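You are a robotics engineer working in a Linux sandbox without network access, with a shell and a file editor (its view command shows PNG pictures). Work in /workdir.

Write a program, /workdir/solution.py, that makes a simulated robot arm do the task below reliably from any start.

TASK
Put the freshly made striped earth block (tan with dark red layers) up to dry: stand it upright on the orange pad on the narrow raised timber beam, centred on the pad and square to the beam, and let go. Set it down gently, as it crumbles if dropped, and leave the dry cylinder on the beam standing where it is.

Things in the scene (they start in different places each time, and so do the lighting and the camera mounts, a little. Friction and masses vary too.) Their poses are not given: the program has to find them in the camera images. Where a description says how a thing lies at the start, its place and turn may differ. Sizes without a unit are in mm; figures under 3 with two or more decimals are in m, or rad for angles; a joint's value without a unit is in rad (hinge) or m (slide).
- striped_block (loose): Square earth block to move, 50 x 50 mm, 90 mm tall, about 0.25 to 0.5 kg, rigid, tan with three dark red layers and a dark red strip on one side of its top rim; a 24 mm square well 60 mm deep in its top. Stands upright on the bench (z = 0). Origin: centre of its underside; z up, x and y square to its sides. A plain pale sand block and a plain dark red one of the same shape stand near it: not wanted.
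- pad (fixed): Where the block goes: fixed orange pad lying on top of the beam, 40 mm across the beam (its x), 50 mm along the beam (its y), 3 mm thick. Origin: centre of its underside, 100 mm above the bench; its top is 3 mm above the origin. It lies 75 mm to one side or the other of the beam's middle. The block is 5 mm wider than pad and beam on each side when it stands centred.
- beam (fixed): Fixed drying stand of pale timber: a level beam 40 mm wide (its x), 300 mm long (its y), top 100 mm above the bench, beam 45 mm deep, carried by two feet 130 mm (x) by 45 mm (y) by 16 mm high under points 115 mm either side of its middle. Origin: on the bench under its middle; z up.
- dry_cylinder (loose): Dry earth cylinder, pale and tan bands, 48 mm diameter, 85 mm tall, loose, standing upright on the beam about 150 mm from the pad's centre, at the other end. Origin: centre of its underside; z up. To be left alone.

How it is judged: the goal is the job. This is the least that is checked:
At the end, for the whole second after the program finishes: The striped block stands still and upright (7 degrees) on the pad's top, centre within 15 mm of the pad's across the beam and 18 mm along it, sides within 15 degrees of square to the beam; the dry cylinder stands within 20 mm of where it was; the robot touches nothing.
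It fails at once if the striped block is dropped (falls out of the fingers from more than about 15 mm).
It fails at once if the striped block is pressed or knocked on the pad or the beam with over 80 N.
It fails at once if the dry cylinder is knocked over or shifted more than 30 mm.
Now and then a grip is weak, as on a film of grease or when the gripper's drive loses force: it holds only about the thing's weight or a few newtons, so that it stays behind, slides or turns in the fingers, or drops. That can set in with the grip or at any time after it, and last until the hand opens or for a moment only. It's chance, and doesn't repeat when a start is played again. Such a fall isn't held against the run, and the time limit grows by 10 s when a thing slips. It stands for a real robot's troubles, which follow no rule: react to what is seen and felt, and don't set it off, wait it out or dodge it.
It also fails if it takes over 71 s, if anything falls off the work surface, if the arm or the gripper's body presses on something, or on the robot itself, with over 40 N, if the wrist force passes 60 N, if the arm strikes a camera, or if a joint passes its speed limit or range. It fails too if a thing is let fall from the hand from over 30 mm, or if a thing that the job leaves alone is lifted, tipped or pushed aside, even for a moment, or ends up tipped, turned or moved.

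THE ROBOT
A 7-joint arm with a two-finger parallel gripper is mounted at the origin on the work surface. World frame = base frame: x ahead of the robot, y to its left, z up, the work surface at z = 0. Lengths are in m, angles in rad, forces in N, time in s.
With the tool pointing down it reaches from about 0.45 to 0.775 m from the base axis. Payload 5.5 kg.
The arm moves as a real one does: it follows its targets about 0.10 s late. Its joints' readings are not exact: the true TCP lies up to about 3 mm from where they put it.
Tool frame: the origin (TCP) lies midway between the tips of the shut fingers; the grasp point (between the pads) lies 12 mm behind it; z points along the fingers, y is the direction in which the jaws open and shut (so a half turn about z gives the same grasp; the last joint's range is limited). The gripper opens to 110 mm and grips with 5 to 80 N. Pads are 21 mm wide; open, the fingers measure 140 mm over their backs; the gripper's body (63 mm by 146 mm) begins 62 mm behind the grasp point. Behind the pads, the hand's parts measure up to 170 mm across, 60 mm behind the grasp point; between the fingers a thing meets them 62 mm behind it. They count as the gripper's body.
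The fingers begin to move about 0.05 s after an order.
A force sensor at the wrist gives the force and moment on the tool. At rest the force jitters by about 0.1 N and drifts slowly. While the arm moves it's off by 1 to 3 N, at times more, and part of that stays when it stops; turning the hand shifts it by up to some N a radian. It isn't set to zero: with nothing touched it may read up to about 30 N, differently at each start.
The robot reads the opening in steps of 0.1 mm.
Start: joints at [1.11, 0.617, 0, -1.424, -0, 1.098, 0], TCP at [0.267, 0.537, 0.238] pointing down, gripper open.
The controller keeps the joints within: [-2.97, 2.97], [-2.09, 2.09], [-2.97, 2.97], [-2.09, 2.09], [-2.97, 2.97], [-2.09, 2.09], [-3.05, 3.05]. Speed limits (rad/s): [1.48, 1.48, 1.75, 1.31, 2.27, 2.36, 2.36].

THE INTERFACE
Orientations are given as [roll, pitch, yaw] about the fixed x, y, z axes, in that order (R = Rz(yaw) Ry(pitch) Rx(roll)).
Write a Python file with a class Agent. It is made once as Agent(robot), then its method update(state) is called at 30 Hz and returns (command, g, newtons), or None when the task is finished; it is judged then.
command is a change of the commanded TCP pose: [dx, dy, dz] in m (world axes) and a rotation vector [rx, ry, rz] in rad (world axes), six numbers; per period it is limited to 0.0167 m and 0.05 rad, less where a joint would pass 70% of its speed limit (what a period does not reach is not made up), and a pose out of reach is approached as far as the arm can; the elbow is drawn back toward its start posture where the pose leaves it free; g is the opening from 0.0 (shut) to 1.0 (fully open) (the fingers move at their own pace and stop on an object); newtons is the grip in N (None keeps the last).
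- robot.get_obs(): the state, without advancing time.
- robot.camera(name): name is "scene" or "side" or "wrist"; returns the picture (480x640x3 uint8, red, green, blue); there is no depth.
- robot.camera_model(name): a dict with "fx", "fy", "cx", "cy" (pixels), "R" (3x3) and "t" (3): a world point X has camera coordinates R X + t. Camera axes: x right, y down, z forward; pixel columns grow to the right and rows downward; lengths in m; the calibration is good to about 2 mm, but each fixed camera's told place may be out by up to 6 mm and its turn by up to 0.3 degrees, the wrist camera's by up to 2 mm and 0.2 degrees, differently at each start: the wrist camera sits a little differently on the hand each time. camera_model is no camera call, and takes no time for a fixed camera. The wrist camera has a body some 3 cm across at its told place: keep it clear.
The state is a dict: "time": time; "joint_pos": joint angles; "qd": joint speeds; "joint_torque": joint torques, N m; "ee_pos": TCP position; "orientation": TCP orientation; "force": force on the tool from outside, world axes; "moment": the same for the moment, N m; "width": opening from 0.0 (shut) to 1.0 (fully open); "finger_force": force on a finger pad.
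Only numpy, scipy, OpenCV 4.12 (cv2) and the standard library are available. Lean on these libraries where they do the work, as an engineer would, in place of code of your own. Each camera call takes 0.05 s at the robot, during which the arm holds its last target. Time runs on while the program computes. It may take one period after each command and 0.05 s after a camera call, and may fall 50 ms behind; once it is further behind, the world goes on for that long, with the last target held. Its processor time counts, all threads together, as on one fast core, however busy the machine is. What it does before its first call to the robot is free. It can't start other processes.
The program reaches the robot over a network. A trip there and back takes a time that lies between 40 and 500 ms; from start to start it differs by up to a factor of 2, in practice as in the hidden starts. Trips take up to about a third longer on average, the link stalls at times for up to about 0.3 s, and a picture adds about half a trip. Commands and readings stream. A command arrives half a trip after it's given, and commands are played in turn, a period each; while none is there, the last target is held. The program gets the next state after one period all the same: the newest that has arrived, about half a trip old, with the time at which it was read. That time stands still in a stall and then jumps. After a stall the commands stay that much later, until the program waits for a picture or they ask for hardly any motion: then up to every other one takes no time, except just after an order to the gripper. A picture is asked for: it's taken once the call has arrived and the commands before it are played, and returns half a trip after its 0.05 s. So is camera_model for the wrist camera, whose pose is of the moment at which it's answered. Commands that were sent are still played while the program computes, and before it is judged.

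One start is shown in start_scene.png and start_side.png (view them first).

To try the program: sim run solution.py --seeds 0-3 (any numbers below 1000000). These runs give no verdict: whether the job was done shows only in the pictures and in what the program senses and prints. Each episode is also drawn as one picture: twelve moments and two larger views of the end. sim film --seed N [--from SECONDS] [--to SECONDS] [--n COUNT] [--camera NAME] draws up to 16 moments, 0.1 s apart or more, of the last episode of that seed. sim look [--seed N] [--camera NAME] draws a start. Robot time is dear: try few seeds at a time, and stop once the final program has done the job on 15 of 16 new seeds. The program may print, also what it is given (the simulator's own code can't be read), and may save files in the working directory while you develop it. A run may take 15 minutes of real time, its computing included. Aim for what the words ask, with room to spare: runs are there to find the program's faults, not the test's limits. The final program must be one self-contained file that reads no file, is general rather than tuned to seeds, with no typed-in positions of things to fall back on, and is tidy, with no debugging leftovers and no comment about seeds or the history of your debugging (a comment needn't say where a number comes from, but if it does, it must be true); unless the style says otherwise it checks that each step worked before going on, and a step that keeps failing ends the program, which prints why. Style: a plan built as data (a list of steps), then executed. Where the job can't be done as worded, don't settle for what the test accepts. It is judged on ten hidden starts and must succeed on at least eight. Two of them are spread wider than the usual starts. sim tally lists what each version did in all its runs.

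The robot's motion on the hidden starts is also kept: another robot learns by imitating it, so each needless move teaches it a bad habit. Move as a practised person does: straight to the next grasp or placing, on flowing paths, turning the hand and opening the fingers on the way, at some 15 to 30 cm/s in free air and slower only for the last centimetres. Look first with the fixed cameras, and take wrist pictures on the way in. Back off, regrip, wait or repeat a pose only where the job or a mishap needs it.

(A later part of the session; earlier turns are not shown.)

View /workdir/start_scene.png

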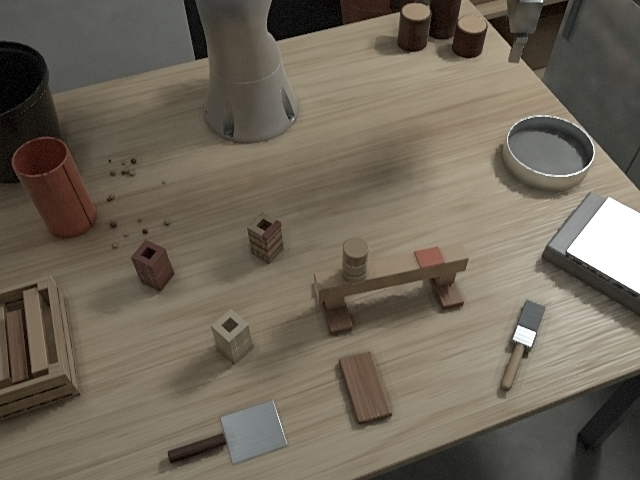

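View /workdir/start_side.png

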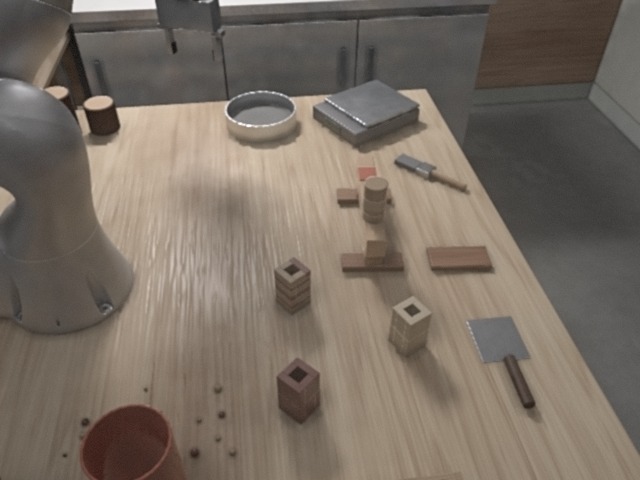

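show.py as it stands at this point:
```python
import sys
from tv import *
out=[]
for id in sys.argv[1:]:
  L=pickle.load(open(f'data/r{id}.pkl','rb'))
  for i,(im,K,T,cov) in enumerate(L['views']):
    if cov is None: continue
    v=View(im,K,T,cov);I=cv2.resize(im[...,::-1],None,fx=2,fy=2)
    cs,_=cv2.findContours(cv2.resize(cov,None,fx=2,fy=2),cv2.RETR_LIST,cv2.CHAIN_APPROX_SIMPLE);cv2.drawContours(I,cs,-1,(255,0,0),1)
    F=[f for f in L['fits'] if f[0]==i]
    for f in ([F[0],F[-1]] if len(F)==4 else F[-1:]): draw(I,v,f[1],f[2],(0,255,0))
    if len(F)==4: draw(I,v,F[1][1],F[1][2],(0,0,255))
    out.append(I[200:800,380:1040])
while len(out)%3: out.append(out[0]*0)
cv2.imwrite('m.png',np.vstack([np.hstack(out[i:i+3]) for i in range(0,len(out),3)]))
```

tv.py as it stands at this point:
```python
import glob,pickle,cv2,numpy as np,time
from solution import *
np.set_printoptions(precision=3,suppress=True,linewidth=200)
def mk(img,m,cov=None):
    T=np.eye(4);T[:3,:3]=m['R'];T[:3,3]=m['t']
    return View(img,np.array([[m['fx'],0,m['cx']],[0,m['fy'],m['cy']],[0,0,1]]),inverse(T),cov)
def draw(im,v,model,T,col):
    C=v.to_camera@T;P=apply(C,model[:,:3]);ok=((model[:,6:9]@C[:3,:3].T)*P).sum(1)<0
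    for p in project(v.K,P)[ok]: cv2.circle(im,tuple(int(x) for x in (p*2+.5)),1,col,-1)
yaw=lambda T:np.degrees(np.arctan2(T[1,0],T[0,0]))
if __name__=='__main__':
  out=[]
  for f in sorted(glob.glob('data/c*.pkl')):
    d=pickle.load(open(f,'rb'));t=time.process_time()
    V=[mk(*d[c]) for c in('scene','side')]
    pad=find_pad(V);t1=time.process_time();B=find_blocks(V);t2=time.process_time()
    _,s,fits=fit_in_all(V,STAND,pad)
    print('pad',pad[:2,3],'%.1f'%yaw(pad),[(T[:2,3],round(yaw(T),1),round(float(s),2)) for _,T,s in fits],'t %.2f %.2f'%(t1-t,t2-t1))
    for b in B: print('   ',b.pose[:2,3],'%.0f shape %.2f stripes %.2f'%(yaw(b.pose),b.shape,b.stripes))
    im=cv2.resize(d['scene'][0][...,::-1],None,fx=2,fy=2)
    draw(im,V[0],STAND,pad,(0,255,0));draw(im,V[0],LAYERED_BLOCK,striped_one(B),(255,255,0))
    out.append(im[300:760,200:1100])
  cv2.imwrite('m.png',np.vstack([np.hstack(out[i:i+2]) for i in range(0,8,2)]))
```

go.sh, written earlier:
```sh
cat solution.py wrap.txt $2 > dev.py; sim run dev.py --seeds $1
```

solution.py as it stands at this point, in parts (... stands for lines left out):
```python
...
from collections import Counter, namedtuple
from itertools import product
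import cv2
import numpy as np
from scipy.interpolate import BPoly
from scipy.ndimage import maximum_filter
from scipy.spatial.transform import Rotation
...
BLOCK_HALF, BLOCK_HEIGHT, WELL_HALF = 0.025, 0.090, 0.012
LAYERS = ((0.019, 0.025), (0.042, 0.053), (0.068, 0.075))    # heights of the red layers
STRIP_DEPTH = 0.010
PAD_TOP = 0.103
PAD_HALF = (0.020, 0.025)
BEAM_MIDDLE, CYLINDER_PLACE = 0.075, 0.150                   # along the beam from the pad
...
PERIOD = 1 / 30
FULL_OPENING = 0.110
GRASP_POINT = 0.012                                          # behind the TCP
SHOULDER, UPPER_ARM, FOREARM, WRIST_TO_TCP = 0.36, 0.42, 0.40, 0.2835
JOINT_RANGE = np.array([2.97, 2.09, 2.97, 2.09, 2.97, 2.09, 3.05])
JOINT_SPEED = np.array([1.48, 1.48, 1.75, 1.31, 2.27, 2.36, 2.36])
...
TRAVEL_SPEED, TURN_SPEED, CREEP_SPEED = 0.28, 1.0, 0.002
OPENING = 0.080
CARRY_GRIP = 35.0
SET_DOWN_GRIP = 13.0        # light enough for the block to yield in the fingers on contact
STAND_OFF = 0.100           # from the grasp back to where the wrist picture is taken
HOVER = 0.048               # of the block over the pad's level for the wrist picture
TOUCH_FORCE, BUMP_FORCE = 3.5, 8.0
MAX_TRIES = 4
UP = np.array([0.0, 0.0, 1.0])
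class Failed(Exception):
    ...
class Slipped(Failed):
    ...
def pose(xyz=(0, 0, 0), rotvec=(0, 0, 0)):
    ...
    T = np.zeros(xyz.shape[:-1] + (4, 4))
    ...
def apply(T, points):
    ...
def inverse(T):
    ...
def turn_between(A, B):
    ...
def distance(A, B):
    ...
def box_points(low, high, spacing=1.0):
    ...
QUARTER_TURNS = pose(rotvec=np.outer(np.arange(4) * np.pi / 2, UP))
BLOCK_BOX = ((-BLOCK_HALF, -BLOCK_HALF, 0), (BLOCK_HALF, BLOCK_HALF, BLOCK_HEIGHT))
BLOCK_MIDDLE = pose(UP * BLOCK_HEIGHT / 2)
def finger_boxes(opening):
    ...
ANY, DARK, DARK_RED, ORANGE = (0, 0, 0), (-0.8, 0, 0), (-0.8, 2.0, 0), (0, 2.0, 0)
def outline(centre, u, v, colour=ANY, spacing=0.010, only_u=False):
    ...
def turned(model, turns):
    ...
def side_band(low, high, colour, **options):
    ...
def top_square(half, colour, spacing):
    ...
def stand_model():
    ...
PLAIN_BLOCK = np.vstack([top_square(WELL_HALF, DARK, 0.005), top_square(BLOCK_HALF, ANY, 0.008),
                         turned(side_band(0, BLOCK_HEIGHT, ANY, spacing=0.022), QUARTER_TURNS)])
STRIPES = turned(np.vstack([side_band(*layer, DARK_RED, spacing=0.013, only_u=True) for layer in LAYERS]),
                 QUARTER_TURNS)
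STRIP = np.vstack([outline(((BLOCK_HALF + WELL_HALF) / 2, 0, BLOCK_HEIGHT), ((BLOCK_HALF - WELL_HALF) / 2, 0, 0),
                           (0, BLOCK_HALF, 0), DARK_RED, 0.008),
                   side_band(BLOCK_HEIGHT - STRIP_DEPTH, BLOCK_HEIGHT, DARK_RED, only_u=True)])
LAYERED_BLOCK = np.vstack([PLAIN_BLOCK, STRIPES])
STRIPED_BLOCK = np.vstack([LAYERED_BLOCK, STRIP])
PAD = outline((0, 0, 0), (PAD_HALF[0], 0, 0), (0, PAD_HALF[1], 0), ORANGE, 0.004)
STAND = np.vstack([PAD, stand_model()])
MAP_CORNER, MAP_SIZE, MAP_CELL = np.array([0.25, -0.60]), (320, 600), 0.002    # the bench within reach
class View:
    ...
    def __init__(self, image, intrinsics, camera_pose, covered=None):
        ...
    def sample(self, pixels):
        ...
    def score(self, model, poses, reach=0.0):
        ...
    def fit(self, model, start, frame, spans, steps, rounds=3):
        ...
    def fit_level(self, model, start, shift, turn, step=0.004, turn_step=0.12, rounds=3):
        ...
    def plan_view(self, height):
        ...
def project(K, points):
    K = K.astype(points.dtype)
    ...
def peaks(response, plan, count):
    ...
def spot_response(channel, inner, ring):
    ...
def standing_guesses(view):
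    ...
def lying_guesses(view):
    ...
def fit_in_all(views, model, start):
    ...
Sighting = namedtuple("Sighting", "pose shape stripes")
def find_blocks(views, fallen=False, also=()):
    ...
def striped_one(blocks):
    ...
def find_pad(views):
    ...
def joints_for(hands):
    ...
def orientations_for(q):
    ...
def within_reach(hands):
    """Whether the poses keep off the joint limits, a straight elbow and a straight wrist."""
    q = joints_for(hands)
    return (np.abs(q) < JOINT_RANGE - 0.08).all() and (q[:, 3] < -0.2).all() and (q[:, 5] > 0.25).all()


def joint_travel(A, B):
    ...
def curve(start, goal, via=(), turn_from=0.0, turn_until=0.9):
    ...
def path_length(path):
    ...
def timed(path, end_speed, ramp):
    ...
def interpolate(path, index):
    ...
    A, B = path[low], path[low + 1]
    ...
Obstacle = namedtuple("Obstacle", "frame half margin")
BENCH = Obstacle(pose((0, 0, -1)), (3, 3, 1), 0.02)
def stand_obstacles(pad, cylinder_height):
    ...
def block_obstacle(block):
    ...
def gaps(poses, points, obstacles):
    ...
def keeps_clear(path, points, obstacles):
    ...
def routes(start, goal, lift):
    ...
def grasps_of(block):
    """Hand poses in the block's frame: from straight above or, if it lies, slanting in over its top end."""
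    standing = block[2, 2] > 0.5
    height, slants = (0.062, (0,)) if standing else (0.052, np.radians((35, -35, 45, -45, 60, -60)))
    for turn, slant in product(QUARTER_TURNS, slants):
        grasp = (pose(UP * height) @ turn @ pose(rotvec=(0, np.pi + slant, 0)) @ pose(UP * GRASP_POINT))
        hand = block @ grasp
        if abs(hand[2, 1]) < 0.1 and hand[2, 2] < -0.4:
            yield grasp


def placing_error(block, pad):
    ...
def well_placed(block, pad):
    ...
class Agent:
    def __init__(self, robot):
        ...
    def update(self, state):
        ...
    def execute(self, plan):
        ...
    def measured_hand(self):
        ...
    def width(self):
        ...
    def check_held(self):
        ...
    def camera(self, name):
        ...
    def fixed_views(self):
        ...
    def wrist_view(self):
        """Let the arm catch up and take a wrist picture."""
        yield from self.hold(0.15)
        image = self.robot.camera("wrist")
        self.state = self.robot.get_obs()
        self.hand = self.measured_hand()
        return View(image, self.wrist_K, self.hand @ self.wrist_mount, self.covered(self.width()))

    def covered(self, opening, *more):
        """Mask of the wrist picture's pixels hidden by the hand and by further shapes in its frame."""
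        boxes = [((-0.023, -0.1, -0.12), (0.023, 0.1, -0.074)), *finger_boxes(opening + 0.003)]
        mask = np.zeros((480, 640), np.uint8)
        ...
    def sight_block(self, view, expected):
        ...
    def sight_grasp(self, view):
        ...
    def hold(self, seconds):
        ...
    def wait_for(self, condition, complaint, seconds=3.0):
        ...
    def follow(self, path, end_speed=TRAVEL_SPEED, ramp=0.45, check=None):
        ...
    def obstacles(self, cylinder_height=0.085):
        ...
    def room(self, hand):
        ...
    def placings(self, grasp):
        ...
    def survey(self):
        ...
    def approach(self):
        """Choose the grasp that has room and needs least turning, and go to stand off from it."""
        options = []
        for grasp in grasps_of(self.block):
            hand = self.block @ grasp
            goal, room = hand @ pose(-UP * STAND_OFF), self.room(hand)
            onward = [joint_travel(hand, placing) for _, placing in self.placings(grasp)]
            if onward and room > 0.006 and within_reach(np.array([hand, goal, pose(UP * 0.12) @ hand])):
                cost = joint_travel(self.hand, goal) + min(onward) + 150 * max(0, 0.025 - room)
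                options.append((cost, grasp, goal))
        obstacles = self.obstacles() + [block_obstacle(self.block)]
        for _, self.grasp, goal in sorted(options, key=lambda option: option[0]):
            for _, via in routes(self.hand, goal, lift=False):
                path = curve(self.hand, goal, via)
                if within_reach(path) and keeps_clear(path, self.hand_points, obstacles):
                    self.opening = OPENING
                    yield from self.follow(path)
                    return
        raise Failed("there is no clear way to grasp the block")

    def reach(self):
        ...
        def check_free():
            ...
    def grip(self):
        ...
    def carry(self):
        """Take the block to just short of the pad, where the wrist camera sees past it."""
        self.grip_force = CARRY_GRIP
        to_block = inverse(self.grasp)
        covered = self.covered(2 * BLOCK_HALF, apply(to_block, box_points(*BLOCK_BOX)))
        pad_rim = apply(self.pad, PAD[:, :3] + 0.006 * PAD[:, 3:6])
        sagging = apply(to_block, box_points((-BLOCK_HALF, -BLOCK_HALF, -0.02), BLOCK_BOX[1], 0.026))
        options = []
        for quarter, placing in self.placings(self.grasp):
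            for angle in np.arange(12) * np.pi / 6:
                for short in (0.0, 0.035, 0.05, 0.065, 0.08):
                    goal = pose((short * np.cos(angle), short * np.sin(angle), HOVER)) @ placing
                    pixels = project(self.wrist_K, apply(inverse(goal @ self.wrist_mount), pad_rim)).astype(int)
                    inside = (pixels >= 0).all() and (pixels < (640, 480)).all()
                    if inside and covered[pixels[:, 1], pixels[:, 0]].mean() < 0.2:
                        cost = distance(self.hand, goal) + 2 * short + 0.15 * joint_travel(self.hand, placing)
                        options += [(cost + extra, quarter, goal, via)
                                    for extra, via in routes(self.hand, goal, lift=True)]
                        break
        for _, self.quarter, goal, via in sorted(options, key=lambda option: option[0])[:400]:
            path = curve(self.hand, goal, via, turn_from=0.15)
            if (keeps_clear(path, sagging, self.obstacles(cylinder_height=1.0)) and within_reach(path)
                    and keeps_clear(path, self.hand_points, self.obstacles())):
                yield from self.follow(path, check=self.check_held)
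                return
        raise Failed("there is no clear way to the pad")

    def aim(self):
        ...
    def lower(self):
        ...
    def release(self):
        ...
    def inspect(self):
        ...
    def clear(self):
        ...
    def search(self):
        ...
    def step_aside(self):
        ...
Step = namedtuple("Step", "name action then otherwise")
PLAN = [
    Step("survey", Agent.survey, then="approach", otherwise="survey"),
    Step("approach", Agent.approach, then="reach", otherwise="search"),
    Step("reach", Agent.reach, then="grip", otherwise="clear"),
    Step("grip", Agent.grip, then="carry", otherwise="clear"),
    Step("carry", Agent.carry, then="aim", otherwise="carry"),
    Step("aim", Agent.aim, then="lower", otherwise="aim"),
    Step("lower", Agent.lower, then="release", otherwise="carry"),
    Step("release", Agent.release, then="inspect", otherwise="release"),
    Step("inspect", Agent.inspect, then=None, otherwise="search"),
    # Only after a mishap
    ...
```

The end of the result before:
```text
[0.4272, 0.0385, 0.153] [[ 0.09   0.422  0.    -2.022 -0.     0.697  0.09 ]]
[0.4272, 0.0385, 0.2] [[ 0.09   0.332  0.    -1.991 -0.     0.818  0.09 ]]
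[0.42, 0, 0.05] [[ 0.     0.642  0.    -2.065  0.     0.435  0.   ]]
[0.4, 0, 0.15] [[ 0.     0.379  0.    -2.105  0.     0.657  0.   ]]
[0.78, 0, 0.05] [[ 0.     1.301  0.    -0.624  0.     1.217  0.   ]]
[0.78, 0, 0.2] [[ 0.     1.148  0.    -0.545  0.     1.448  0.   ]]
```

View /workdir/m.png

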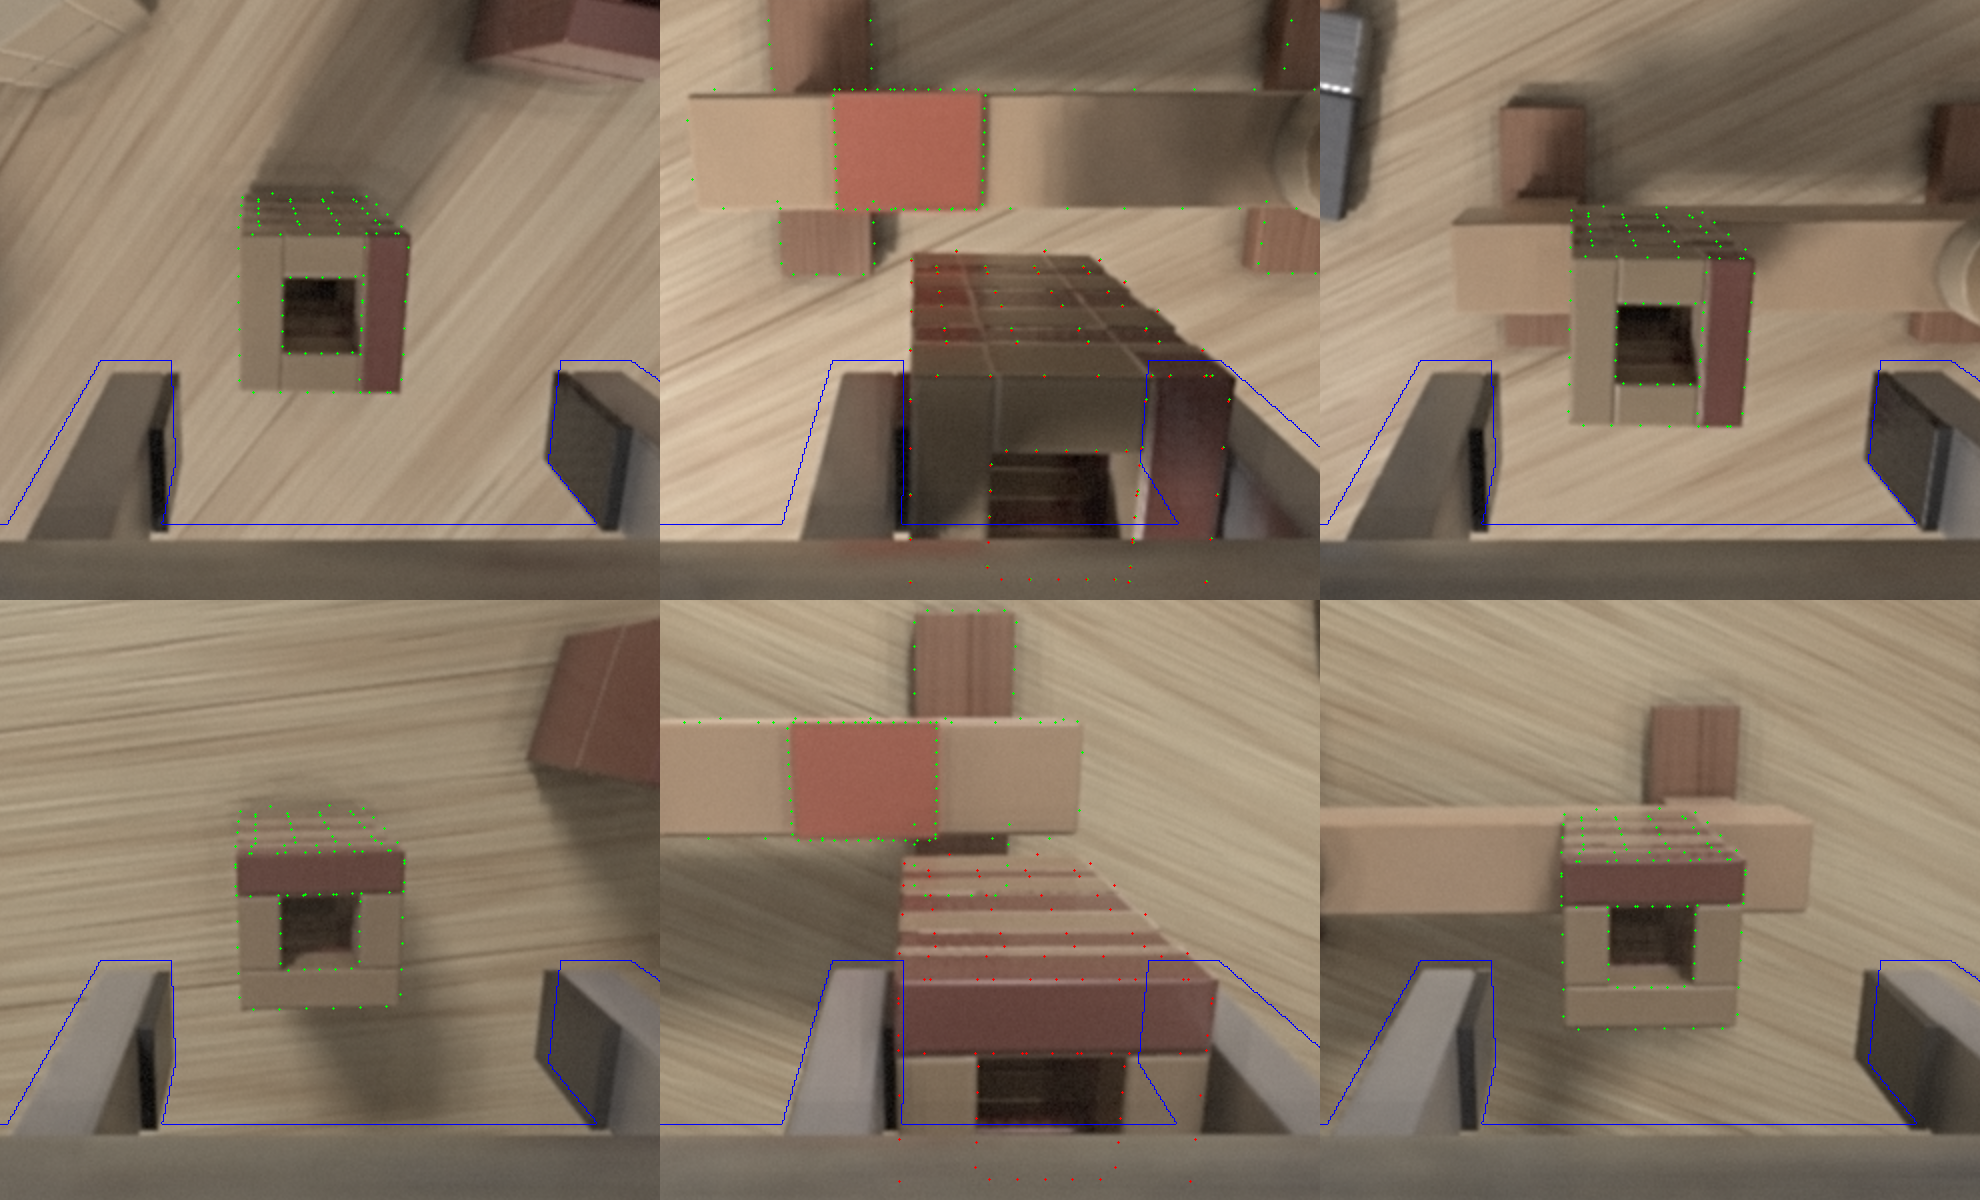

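```bash
cd /workdir; python - <<'E'
s=open('solution.py').read()
def rep(a,b):
    global s
    assert s.count(a)==1,a
    s=s.replace(a,b)
rep("JOINT_RANGE - 0.08","JOINT_RANGE - 0.04")
rep('''"""Hand poses in the block's frame: from straight above or, if it lies, slanting in over its top end."""
    standing = block[2, 2] > 0.5
    height, slants = (0.062, (0,)) if standing else (0.052, np.radians((35, -35, 45, -45, 60, -60)))
    for turn, slant in product(QUARTER_TURNS, slants):
        grasp = (pose(UP * height) @ turn @ pose(rotvec=(0, np.pi + slant, 0)) @ pose(UP * GRASP_POINT))
''','''"""Hand poses in the block's frame, coming in over its top end; a lying block needs a steep slant."""
    standing = block[2, 2] > 0.5
    height, slants = (0.062, (0, 15, -15)) if standing else (0.052, (35, -35, 45, -45, 60, -60))
    for turn, slant in product(QUARTER_TURNS, np.radians(slants)):
        grasp = pose(UP * height) @ turn @ pose(rotvec=(0, np.pi + slant, 0)) @ pose(UP * GRASP_POINT)
''')
rep('''                cost = joint_travel(self.hand, goal) + min(onward) + 150 * max(0, 0.025 - room)
''','''                slant = np.arccos(min(-grasp[2, 2], 1))
                cost = joint_travel(self.hand, goal) + min(onward) + 150 * max(0, 0.025 - room) + 10 * slant
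''')
rep('''        return View(image, self.wrist_K, self.hand @ self.wrist_mount, self.covered(self.width()))

    def covered(self, opening, *more):
        """Mask of the wrist picture's pixels hidden by the hand and by further shapes in its frame."""
        boxes = [((-0.023, -0.1, -0.12), (0.023, 0.1, -0.074)), *finger_boxes(opening + 0.003)]
''','''        fingers = finger_boxes(self.width()) if self.opening else []     # a held block is seen in front of them
        return View(image, self.wrist_K, self.hand @ self.wrist_mount, self.covered(fingers))

    def covered(self, boxes, *more):
        """Mask of the wrist picture's pixels hidden by the hand's body, and by boxes and shapes in its frame."""
        boxes = [((-0.023, -0.1, -0.12), (0.023, 0.1, -0.074)), *boxes]
''')
rep("self.covered(2 * BLOCK_HALF, apply","self.covered(finger_boxes(2 * BLOCK_HALF), apply")
open('solution.py','w').write(s)
E
sh go.sh 2-7
```

```text
seed 2: ran (16.83 s, 0.78 s of it while the program computed)
  peaks (forces smoothed over 0.04 s; joint_speed as a share of its limit): {'wrist_N': 26.33, 'joint_speed': 0.5}
  printed:
    log 8978175790
    Seen 1.3 mm across, -0.6 mm along and 0.4 degrees off the pad.
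    The block stands on the pad.
    survey@0.0 approach@0.0 reach@5.6 [0.51, 0.53] grip@7.4 carry@8.0 aim@10.3 [0.62, 0.62, 0.82, 0.61] lower@11.1 release@13.3 inspect@14.5 [0.48, 0.53]
    block [0.4257 0.0356 0.103 ] pad [0.4247 0.0366]
seed 3: ran (15.77 s, 0.78 s of it while the program computed)
  peaks (forces smoothed over 0.04 s; joint_speed as a share of its limit): {'wrist_N': 17.11, 'joint_speed': 0.45}
  printed:
    log 8978187293
    Seen -0.6 mm across, -1.2 mm along and 0.4 degrees off the pad.
    The block stands on the pad.
    survey@0.0 approach@0.0 reach@5.1 [0.56, 0.55] grip@6.8 carry@7.3 aim@9.6 [0.54, 0.51, 0.87, 0.50] lower@10.3 release@12.6 inspect@13.7 [0.54, 0.59]
    block [0.5741 0.2119 0.103 ] pad [0.5746 0.2131]
seed 4: ran (17.23 s, 0.78 s of it while the program computed)
  peaks (forces smoothed over 0.04 s; joint_speed as a share of its limit): {'wrist_N': 20.9, 'joint_speed': 0.46}
  printed:
    log 8978168659
    Seen 0.2 mm across, -1.3 mm along and 0.4 degrees off the pad.
    The block stands on the pad.
    survey@0.0 approach@0.0 reach@5.4 [0.55, 0.57] grip@7.1 carry@7.7 aim@10.2 [0.59, 0.59, 0.75, 0.60] lower@11.1 release@13.6 inspect@14.8 [0.50, 0.54]
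    block [0.5692 0.2124 0.103 ] pad [0.5689 0.2111]
seed 5: ran (16.32 s, 0.82 s of it while the program computed)
  peaks (forces smoothed over 0.04 s; joint_speed as a share of its limit): {'wrist_N': 20.03, 'joint_speed': 0.45}
  printed:
    log 8978144521
    Seen -0.1 mm across, 0.2 mm along and 0.4 degrees off the pad.
    The block stands on the pad.
    survey@0.0 approach@0.0 reach@5.3 [0.45, 0.54] grip@7.1 carry@7.6 aim@9.8 [0.60, 0.61, 0.88, 0.70] lower@10.5 release@13.0 inspect@14.1 [0.52, 0.60]
    block [0.5498 0.1739 0.103 ] pad [0.5498 0.1737]
seed 6: ran (14.92 s, 0.42 s of it while the program computed)
  peaks (forces smoothed over 0.04 s; joint_speed as a share of its limit): {'wrist_N': 23.57, 'joint_speed': 0.5}
  printed:
    log 8995370493
    Seen -0.1 mm across, 0.7 mm along and -0.0 degrees off the pad.
    The block stands on the pad.
    survey@0.0 approach@0.0 reach@4.7 [0.56, 0.56] grip@6.2 carry@6.7 aim@8.9 [0.49, 0.47, 0.83, 0.43] lower@9.5 release@11.8 inspect@12.8 [0.60, 0.59]
    block [0.4278 0.0703 0.103 ] pad [0.4278 0.0696]
seed 7: ran (47.61 s, 1.88 s of it while the program computed)
  peaks (forces smoothed over 0.04 s; joint_speed as a share of its limit): {'wrist_N': 6.06, 'joint_speed': 0.5}
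  printed:
    log 8996015143
    9.1 s: the block has shifted in the fingers
    17.0 s, lower: the block has not come to stand on the pad
    26.5 s, lower: the block has not come to stand on the pad
    36.1 s, lower: the block has not come to stand on the pad
    45.9 s, lower: the block has not come to stand on the pad
    Stopped: the step 'lower' keeps failing.
    survey@0.0 approach@0.0 reach@4.3 [0.61, 0.66] grip@5.8 carry@6.3 aim@8.4 [0.44, 0.50, 0.74, 0.53] lower@9.1 [0.48, 0.44] carry@17.0 aim@18.0 [0.50, 0.50, 0.87, 0.53] lower@18.7 [0.47, 0.43] carry@26.5 aim@27.6 [0.50, 0.50, 0.87, 0.53] lower@28.3 [0.47, 0.43] carry@36.1 aim@37.2 [0.50, 0.40, 0.87, 0.61] lower@37.9 [0.47, 0.42]
    block [ 0.4617 -0.0385  0.    ] pad [0.6265 0.2254]
seed 2 drawn, picture: /workdir/pics/film_21_2.png
seed 3 drawn, picture: /workdir/pics/film_21_3.png
seed 4 drawn, picture: /workdir/pics/film_21_4.png
seed 5 drawn, picture: /workdir/pics/film_21_5.png
seed 6 drawn, picture: /workdir/pics/film_21_6.png
seed 7 drawn, picture: /workdir/pics/film_21_7.png
6 run
```

```bash
cd /workdir; python show.py 8996015143; cat > lg.py <<'E'
import sys
from tv import *
np.set_printoptions(precision=4)
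L=pickle.load(open(f'data/r{sys.argv[1]}.pkl','rb'));a,b,k=map(float,sys.argv[2:5])
for i,(s,h,c,o,n) in enumerate(L['st']):
  if a<=s['time']<=b and i%k==0: print('%.2f'%s['time'],c,h[:3,3],s['ee_pos'],s['force'].round(1),s['moment'].round(2),'%.1f %.1f'%(s['width']*110,s['finger_force']))
E
python lg.py 8996015143 5.5 17 5
```

View /workdir/m.png

```text
5.54 reach [ 0.4617 -0.0385  0.0562] [ 0.4586 -0.0363  0.1426] [ 0.5 -5.8  3.5] [-0.12  0.01  0.08] 80.0 0.0
5.71 reach [ 0.4617 -0.0385  0.0502] [ 0.4614 -0.0379  0.1098] [ 1.4 -6.9  0.2] [-0.14 -0.03  0.09] 80.0 0.0
5.88 grip [ 0.4617 -0.0385  0.05  ] [ 0.4617 -0.0384  0.0733] [ 1.  -6.1 -0.1] [-0.13 -0.03  0.08] 80.0 0.0
6.04 grip [ 0.4617 -0.0385  0.05  ] [ 0.4616 -0.0384  0.055 ] [ 1.2 -5.9 -0.6] [-0.13 -0.02  0.09] 80.0 0.0
6.22 grip [ 0.4617 -0.0385  0.05  ] [ 0.4617 -0.0384  0.0503] [ 0.9 -6.   0.4] [-0.13 -0.02  0.08] 78.5 0.0
6.38 carry [ 0.4617 -0.0385  0.0503] [ 0.4617 -0.0385  0.05  ] [ 0.4 -6.2  2.6] [-0.09  0.03  0.08] 49.6 35.0
6.54 carry [ 0.4617 -0.0384  0.0627] [ 0.4617 -0.0384  0.05  ] [ 0.4 -6.4  2.8] [-0.12  0.08  0.1 ] 49.6 35.0
6.72 carry [ 0.4612 -0.0365  0.1009] [ 0.4617 -0.0385  0.05  ] [ 0.3 -6.4  3.1] [-0.13  0.1   0.07] 49.6 35.0
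6.88 carry [ 0.458  -0.0217  0.144 ] [ 0.4616 -0.0384  0.0517] [ 1.2 -6.5 -4.6] [-0.14 -0.03  0.08] 49.6 35.0
7.04 carry [0.454  0.0134 0.1731] [ 0.4614 -0.0382  0.0701] [ 0.2 -5.9 -4.7] [-0.16 -0.03  0.08] 49.6 35.0
7.21 carry [0.4549 0.0571 0.1879] [ 0.4607 -0.0342  0.11  ] [ 1.2 -9.  -3.1] [-0.27 -0.05  0.08] 49.6 35.0
7.38 carry [0.4632 0.1019 0.1954] [ 0.4571 -0.0131  0.1519] [ 1.6 -7.4 -2. ] [-0.29 -0.02  0.08] 49.6 35.0
7.54 carry [0.4808 0.1444 0.1991] [0.4544 0.0224 0.176 ] [-0.5 -6.8 -1.1] [-0.19  0.03  0.08] 49.6 35.0
7.71 carry [0.5061 0.1771 0.2005] [0.4566 0.0661 0.1893] [ 1.1 -6.3 -2.6] [-0.13  0.05  0.09] 49.6 35.0
7.88 carry [0.5338 0.1968 0.2009] [0.4667 0.1104 0.1961] [ 0.6 -5.4 -1.6] [-0.11  0.07  0.08] 49.6 35.0
8.04 carry [0.5631 0.2065 0.201 ] [0.4862 0.1513 0.1994] [ 0.5 -4.6 -2.2] [-0.03  0.02  0.09] 49.6 35.0
8.21 carry [0.5856 0.2075 0.201 ] [0.5117 0.1811 0.2005] [ 0.8 -4.5 -3. ] [-0.04 -0.    0.09] 49.6 35.0
8.38 carry [0.5911 0.2069 0.201 ] [0.5411 0.1996 0.2009] [ 0.7 -5.  -4. ] [-0.05 -0.    0.09] 49.6 35.0
8.54 aim [0.5911 0.2069 0.201 ] [0.5682 0.2068 0.2009] [ 1.3 -4.6 -3.1] [-0.07 -0.11  0.08] 49.6 35.0
9.39 lower [0.5975 0.2097 0.2008] [0.591  0.207  0.2008] [ 1.1 -6.  -2.9] [-0.13 -0.02  0.08] 49.6 35.0
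9.56 lower [0.6171 0.2184 0.1998] [0.591  0.207  0.2008] [ 1.1 -6.1 -2.9] [-0.13 -0.02  0.07] 49.6 35.0
9.72 lower [0.6291 0.2237 0.184 ] [0.5917 0.2073 0.2009] [-0.1 -6.7 -3. ] [-0.18  0.08  0.08] 49.7 13.0
9.89 lower [0.6294 0.2238 0.1731] [0.6018 0.2118 0.2009] [ 0.6 -6.6 -2.8] [-0.17  0.05  0.08] 49.7 13.0
10.06 lower [0.6294 0.2238 0.1686] [0.6214 0.2203 0.1971] [ 3.6 -5.  -1. ] [-0.07 -0.26  0.09] 49.7 13.0
10.22 lower [0.6294 0.2238 0.1678] [0.6287 0.2236 0.1815] [ 1.6 -5.1 -4.1] [-0.12 -0.12  0.08] 49.7 13.0
10.39 lower [0.6294 0.2238 0.1675] [0.6293 0.2238 0.1721] [ 0.9 -6.5 -2.9] [-0.14 -0.08  0.08] 49.7 13.0
10.56 lower [0.6294 0.2238 0.1671] [0.6293 0.2239 0.1684] [ 1.2 -6.  -2.7] [-0.14 -0.07  0.08] 49.7 13.0
10.72 lower [0.6294 0.2238 0.1668] [0.6294 0.2239 0.1677] [ 1.1 -6.  -2.6] [-0.14 -0.08  0.08] 49.7 13.0
10.90 lower [0.6294 0.2238 0.1665] [0.6294 0.2239 0.1674] [ 1.3 -6.  -2.6] [-0.14 -0.08  0.08] 49.7 13.0
11.07 lower [0.6294 0.2238 0.1661] [0.6294 0.2239 0.167 ] [ 1.3 -5.9 -2.8] [-0.14 -0.08  0.09] 49.7 13.0
11.22 lower [0.6294 0.2238 0.1658] [0.6294 0.2239 0.1667] [ 1.2 -6.1 -2.7] [-0.15 -0.07  0.09] 49.7 13.0
11.37 lower [0.6294 0.2238 0.1655] [0.6294 0.2239 0.1664] [ 1.3 -6.  -2.9] [-0.15 -0.07  0.09] 49.7 13.0
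11.37 lower [0.6294 0.2238 0.1651] [0.6294 0.2239 0.1664] [ 1.3 -6.  -2.9] [-0.15 -0.07  0.09] 49.7 13.0
11.72 lower [0.6294 0.2238 0.1648] [0.6294 0.2239 0.1659] [ 1.3 -6.3 -2.9] [-0.15 -0.08  0.08] 49.7 13.0
11.89 lower [0.6294 0.2238 0.1645] [0.6293 0.2239 0.1658] [ 1.2 -5.9 -2.8] [-0.14 -0.07  0.08] 49.7 13.0
12.06 lower [0.6294 0.2238 0.1641] [0.6294 0.2239 0.1655] [ 1.4 -6.1 -3. ] [-0.14 -0.08  0.09] 49.7 13.0
12.23 lower [0.6294 0.2238 0.1638] [0.6294 0.2239 0.1652] [ 1.4 -6.1 -2.8] [-0.15 -0.08  0.09] 49.7 13.0
12.39 lower [0.6294 0.2238 0.1635] [0.6294 0.2239 0.1649] [ 1.3 -6.1 -2.7] [-0.15 -0.08  0.08] 49.7 13.0
12.56 lower [0.6294 0.2238 0.1631] [0.6294 0.2239 0.1645] [ 1.3 -6.2 -2.8] [-0.14 -0.08  0.08] 49.7 13.0
12.72 lower [0.6294 0.2238 0.1628] [0.6294 0.2239 0.1642] [ 1.4 -6.1 -2.6] [-0.14 -0.08  0.08] 49.7 13.0
12.89 lower [0.6294 0.2238 0.1625] [0.6294 0.2239 0.1639] [ 1.4 -6.1 -2.7] [-0.14 -0.08  0.09] 49.7 13.0
13.06 lower [0.6294 0.2238 0.1621] [0.6294 0.2239 0.1635] [ 1.3 -6.1 -2.7] [-0.14 -0.08  0.08] 49.7 13.0
13.23 lower [0.6294 0.2238 0.1618] [0.6294 0.2239 0.1632] [ 1.2 -6.  -2.8] [-0.15 -0.07  0.08] 49.7 13.0
13.39 lower [0.6294 0.2238 0.1615] [0.6294 0.2239 0.1629] [ 1.3 -6.2 -2.8] [-0.15 -0.07  0.08] 49.7 13.0
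13.56 lower [0.6294 0.2238 0.1611] [0.6294 0.2239 0.1625] [ 1.3 -6.2 -2.8] [-0.14 -0.07  0.08] 49.7 13.0
13.72 lower [0.6294 0.2238 0.1608] [0.6294 0.2239 0.1622] [ 1.2 -6.2 -2.8] [-0.15 -0.07  0.08] 49.7 13.0
13.89 lower [0.6294 0.2238 0.1605] [0.6294 0.2239 0.1619] [ 1.3 -6.1 -2.8] [-0.15 -0.07  0.08] 49.7 13.0
14.06 lower [0.6294 0.2238 0.1601] [0.6294 0.2239 0.1615] [ 1.3 -6.1 -2.8] [-0.15 -0.08  0.08] 49.7 13.0
14.22 lower [0.6294 0.2238 0.1598] [0.6294 0.2239 0.1611] [ 1.  -6.1 -2.7] [-0.14 -0.08  0.08] 49.7 13.0
14.39 lower [0.6294 0.2238 0.1595] [0.6294 0.2239 0.1604] [ 1.2 -6.1 -2.8] [-0.14 -0.08  0.09] 49.7 13.0
14.56 lower [0.6294 0.2238 0.1591] [0.6294 0.2239 0.1601] [ 1.3 -6.1 -2.9] [-0.15 -0.07  0.08] 49.7 13.0
14.73 lower [0.6294 0.2238 0.1588] [0.6294 0.2239 0.1597] [ 1.2 -6.2 -2.8] [-0.15 -0.07  0.08] 49.7 13.0
14.89 lower [0.6294 0.2238 0.1585] [0.6294 0.2239 0.1594] [ 1.3 -6.2 -2.7] [-0.15 -0.08  0.08] 49.7 13.0
15.06 lower [0.6294 0.2238 0.1581] [0.6294 0.2239 0.1591] [ 1.3 -6.2 -2.9] [-0.14 -0.08  0.08] 49.7 13.0
15.22 lower [0.6294 0.2238 0.1578] [0.6294 0.2239 0.1587] [ 1.4 -6.2 -2.8] [-0.14 -0.07  0.09] 49.7 13.0
15.39 lower [0.6294 0.2238 0.1575] [0.6294 0.2239 0.1584] [ 1.4 -6.3 -2.7] [-0.14 -0.07  0.09] 49.7 13.0
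15.56 lower [0.6294 0.2238 0.1571] [0.6294 0.2239 0.1581] [ 1.2 -6.2 -2.7] [-0.14 -0.08  0.09] 49.7 13.0
15.72 lower [0.6294 0.2238 0.1568] [0.6294 0.2239 0.1577] [ 1.4 -6.3 -2.9] [-0.15 -0.07  0.08] 49.7 13.0
15.89 lower [0.6294 0.2238 0.1565] [0.6294 0.2239 0.1574] [ 1.1 -6.2 -2.8] [-0.14 -0.08  0.08] 49.7 13.0
16.06 lower [0.6294 0.2238 0.1561] [0.6294 0.2239 0.1571] [ 1.2 -6.2 -2.7] [-0.15 -0.08  0.08] 49.7 13.0
16.23 lower [0.6294 0.2238 0.1558] [0.6294 0.2239 0.1567] [ 1.1 -6.2 -2.9] [-0.14 -0.07  0.08] 49.7 13.0
16.39 lower [0.6294 0.2238 0.1557] [0.6294 0.2239 0.1564] [ 1.2 -6.2 -2.8] [-0.14 -0.08  0.08] 49.7 13.0
```

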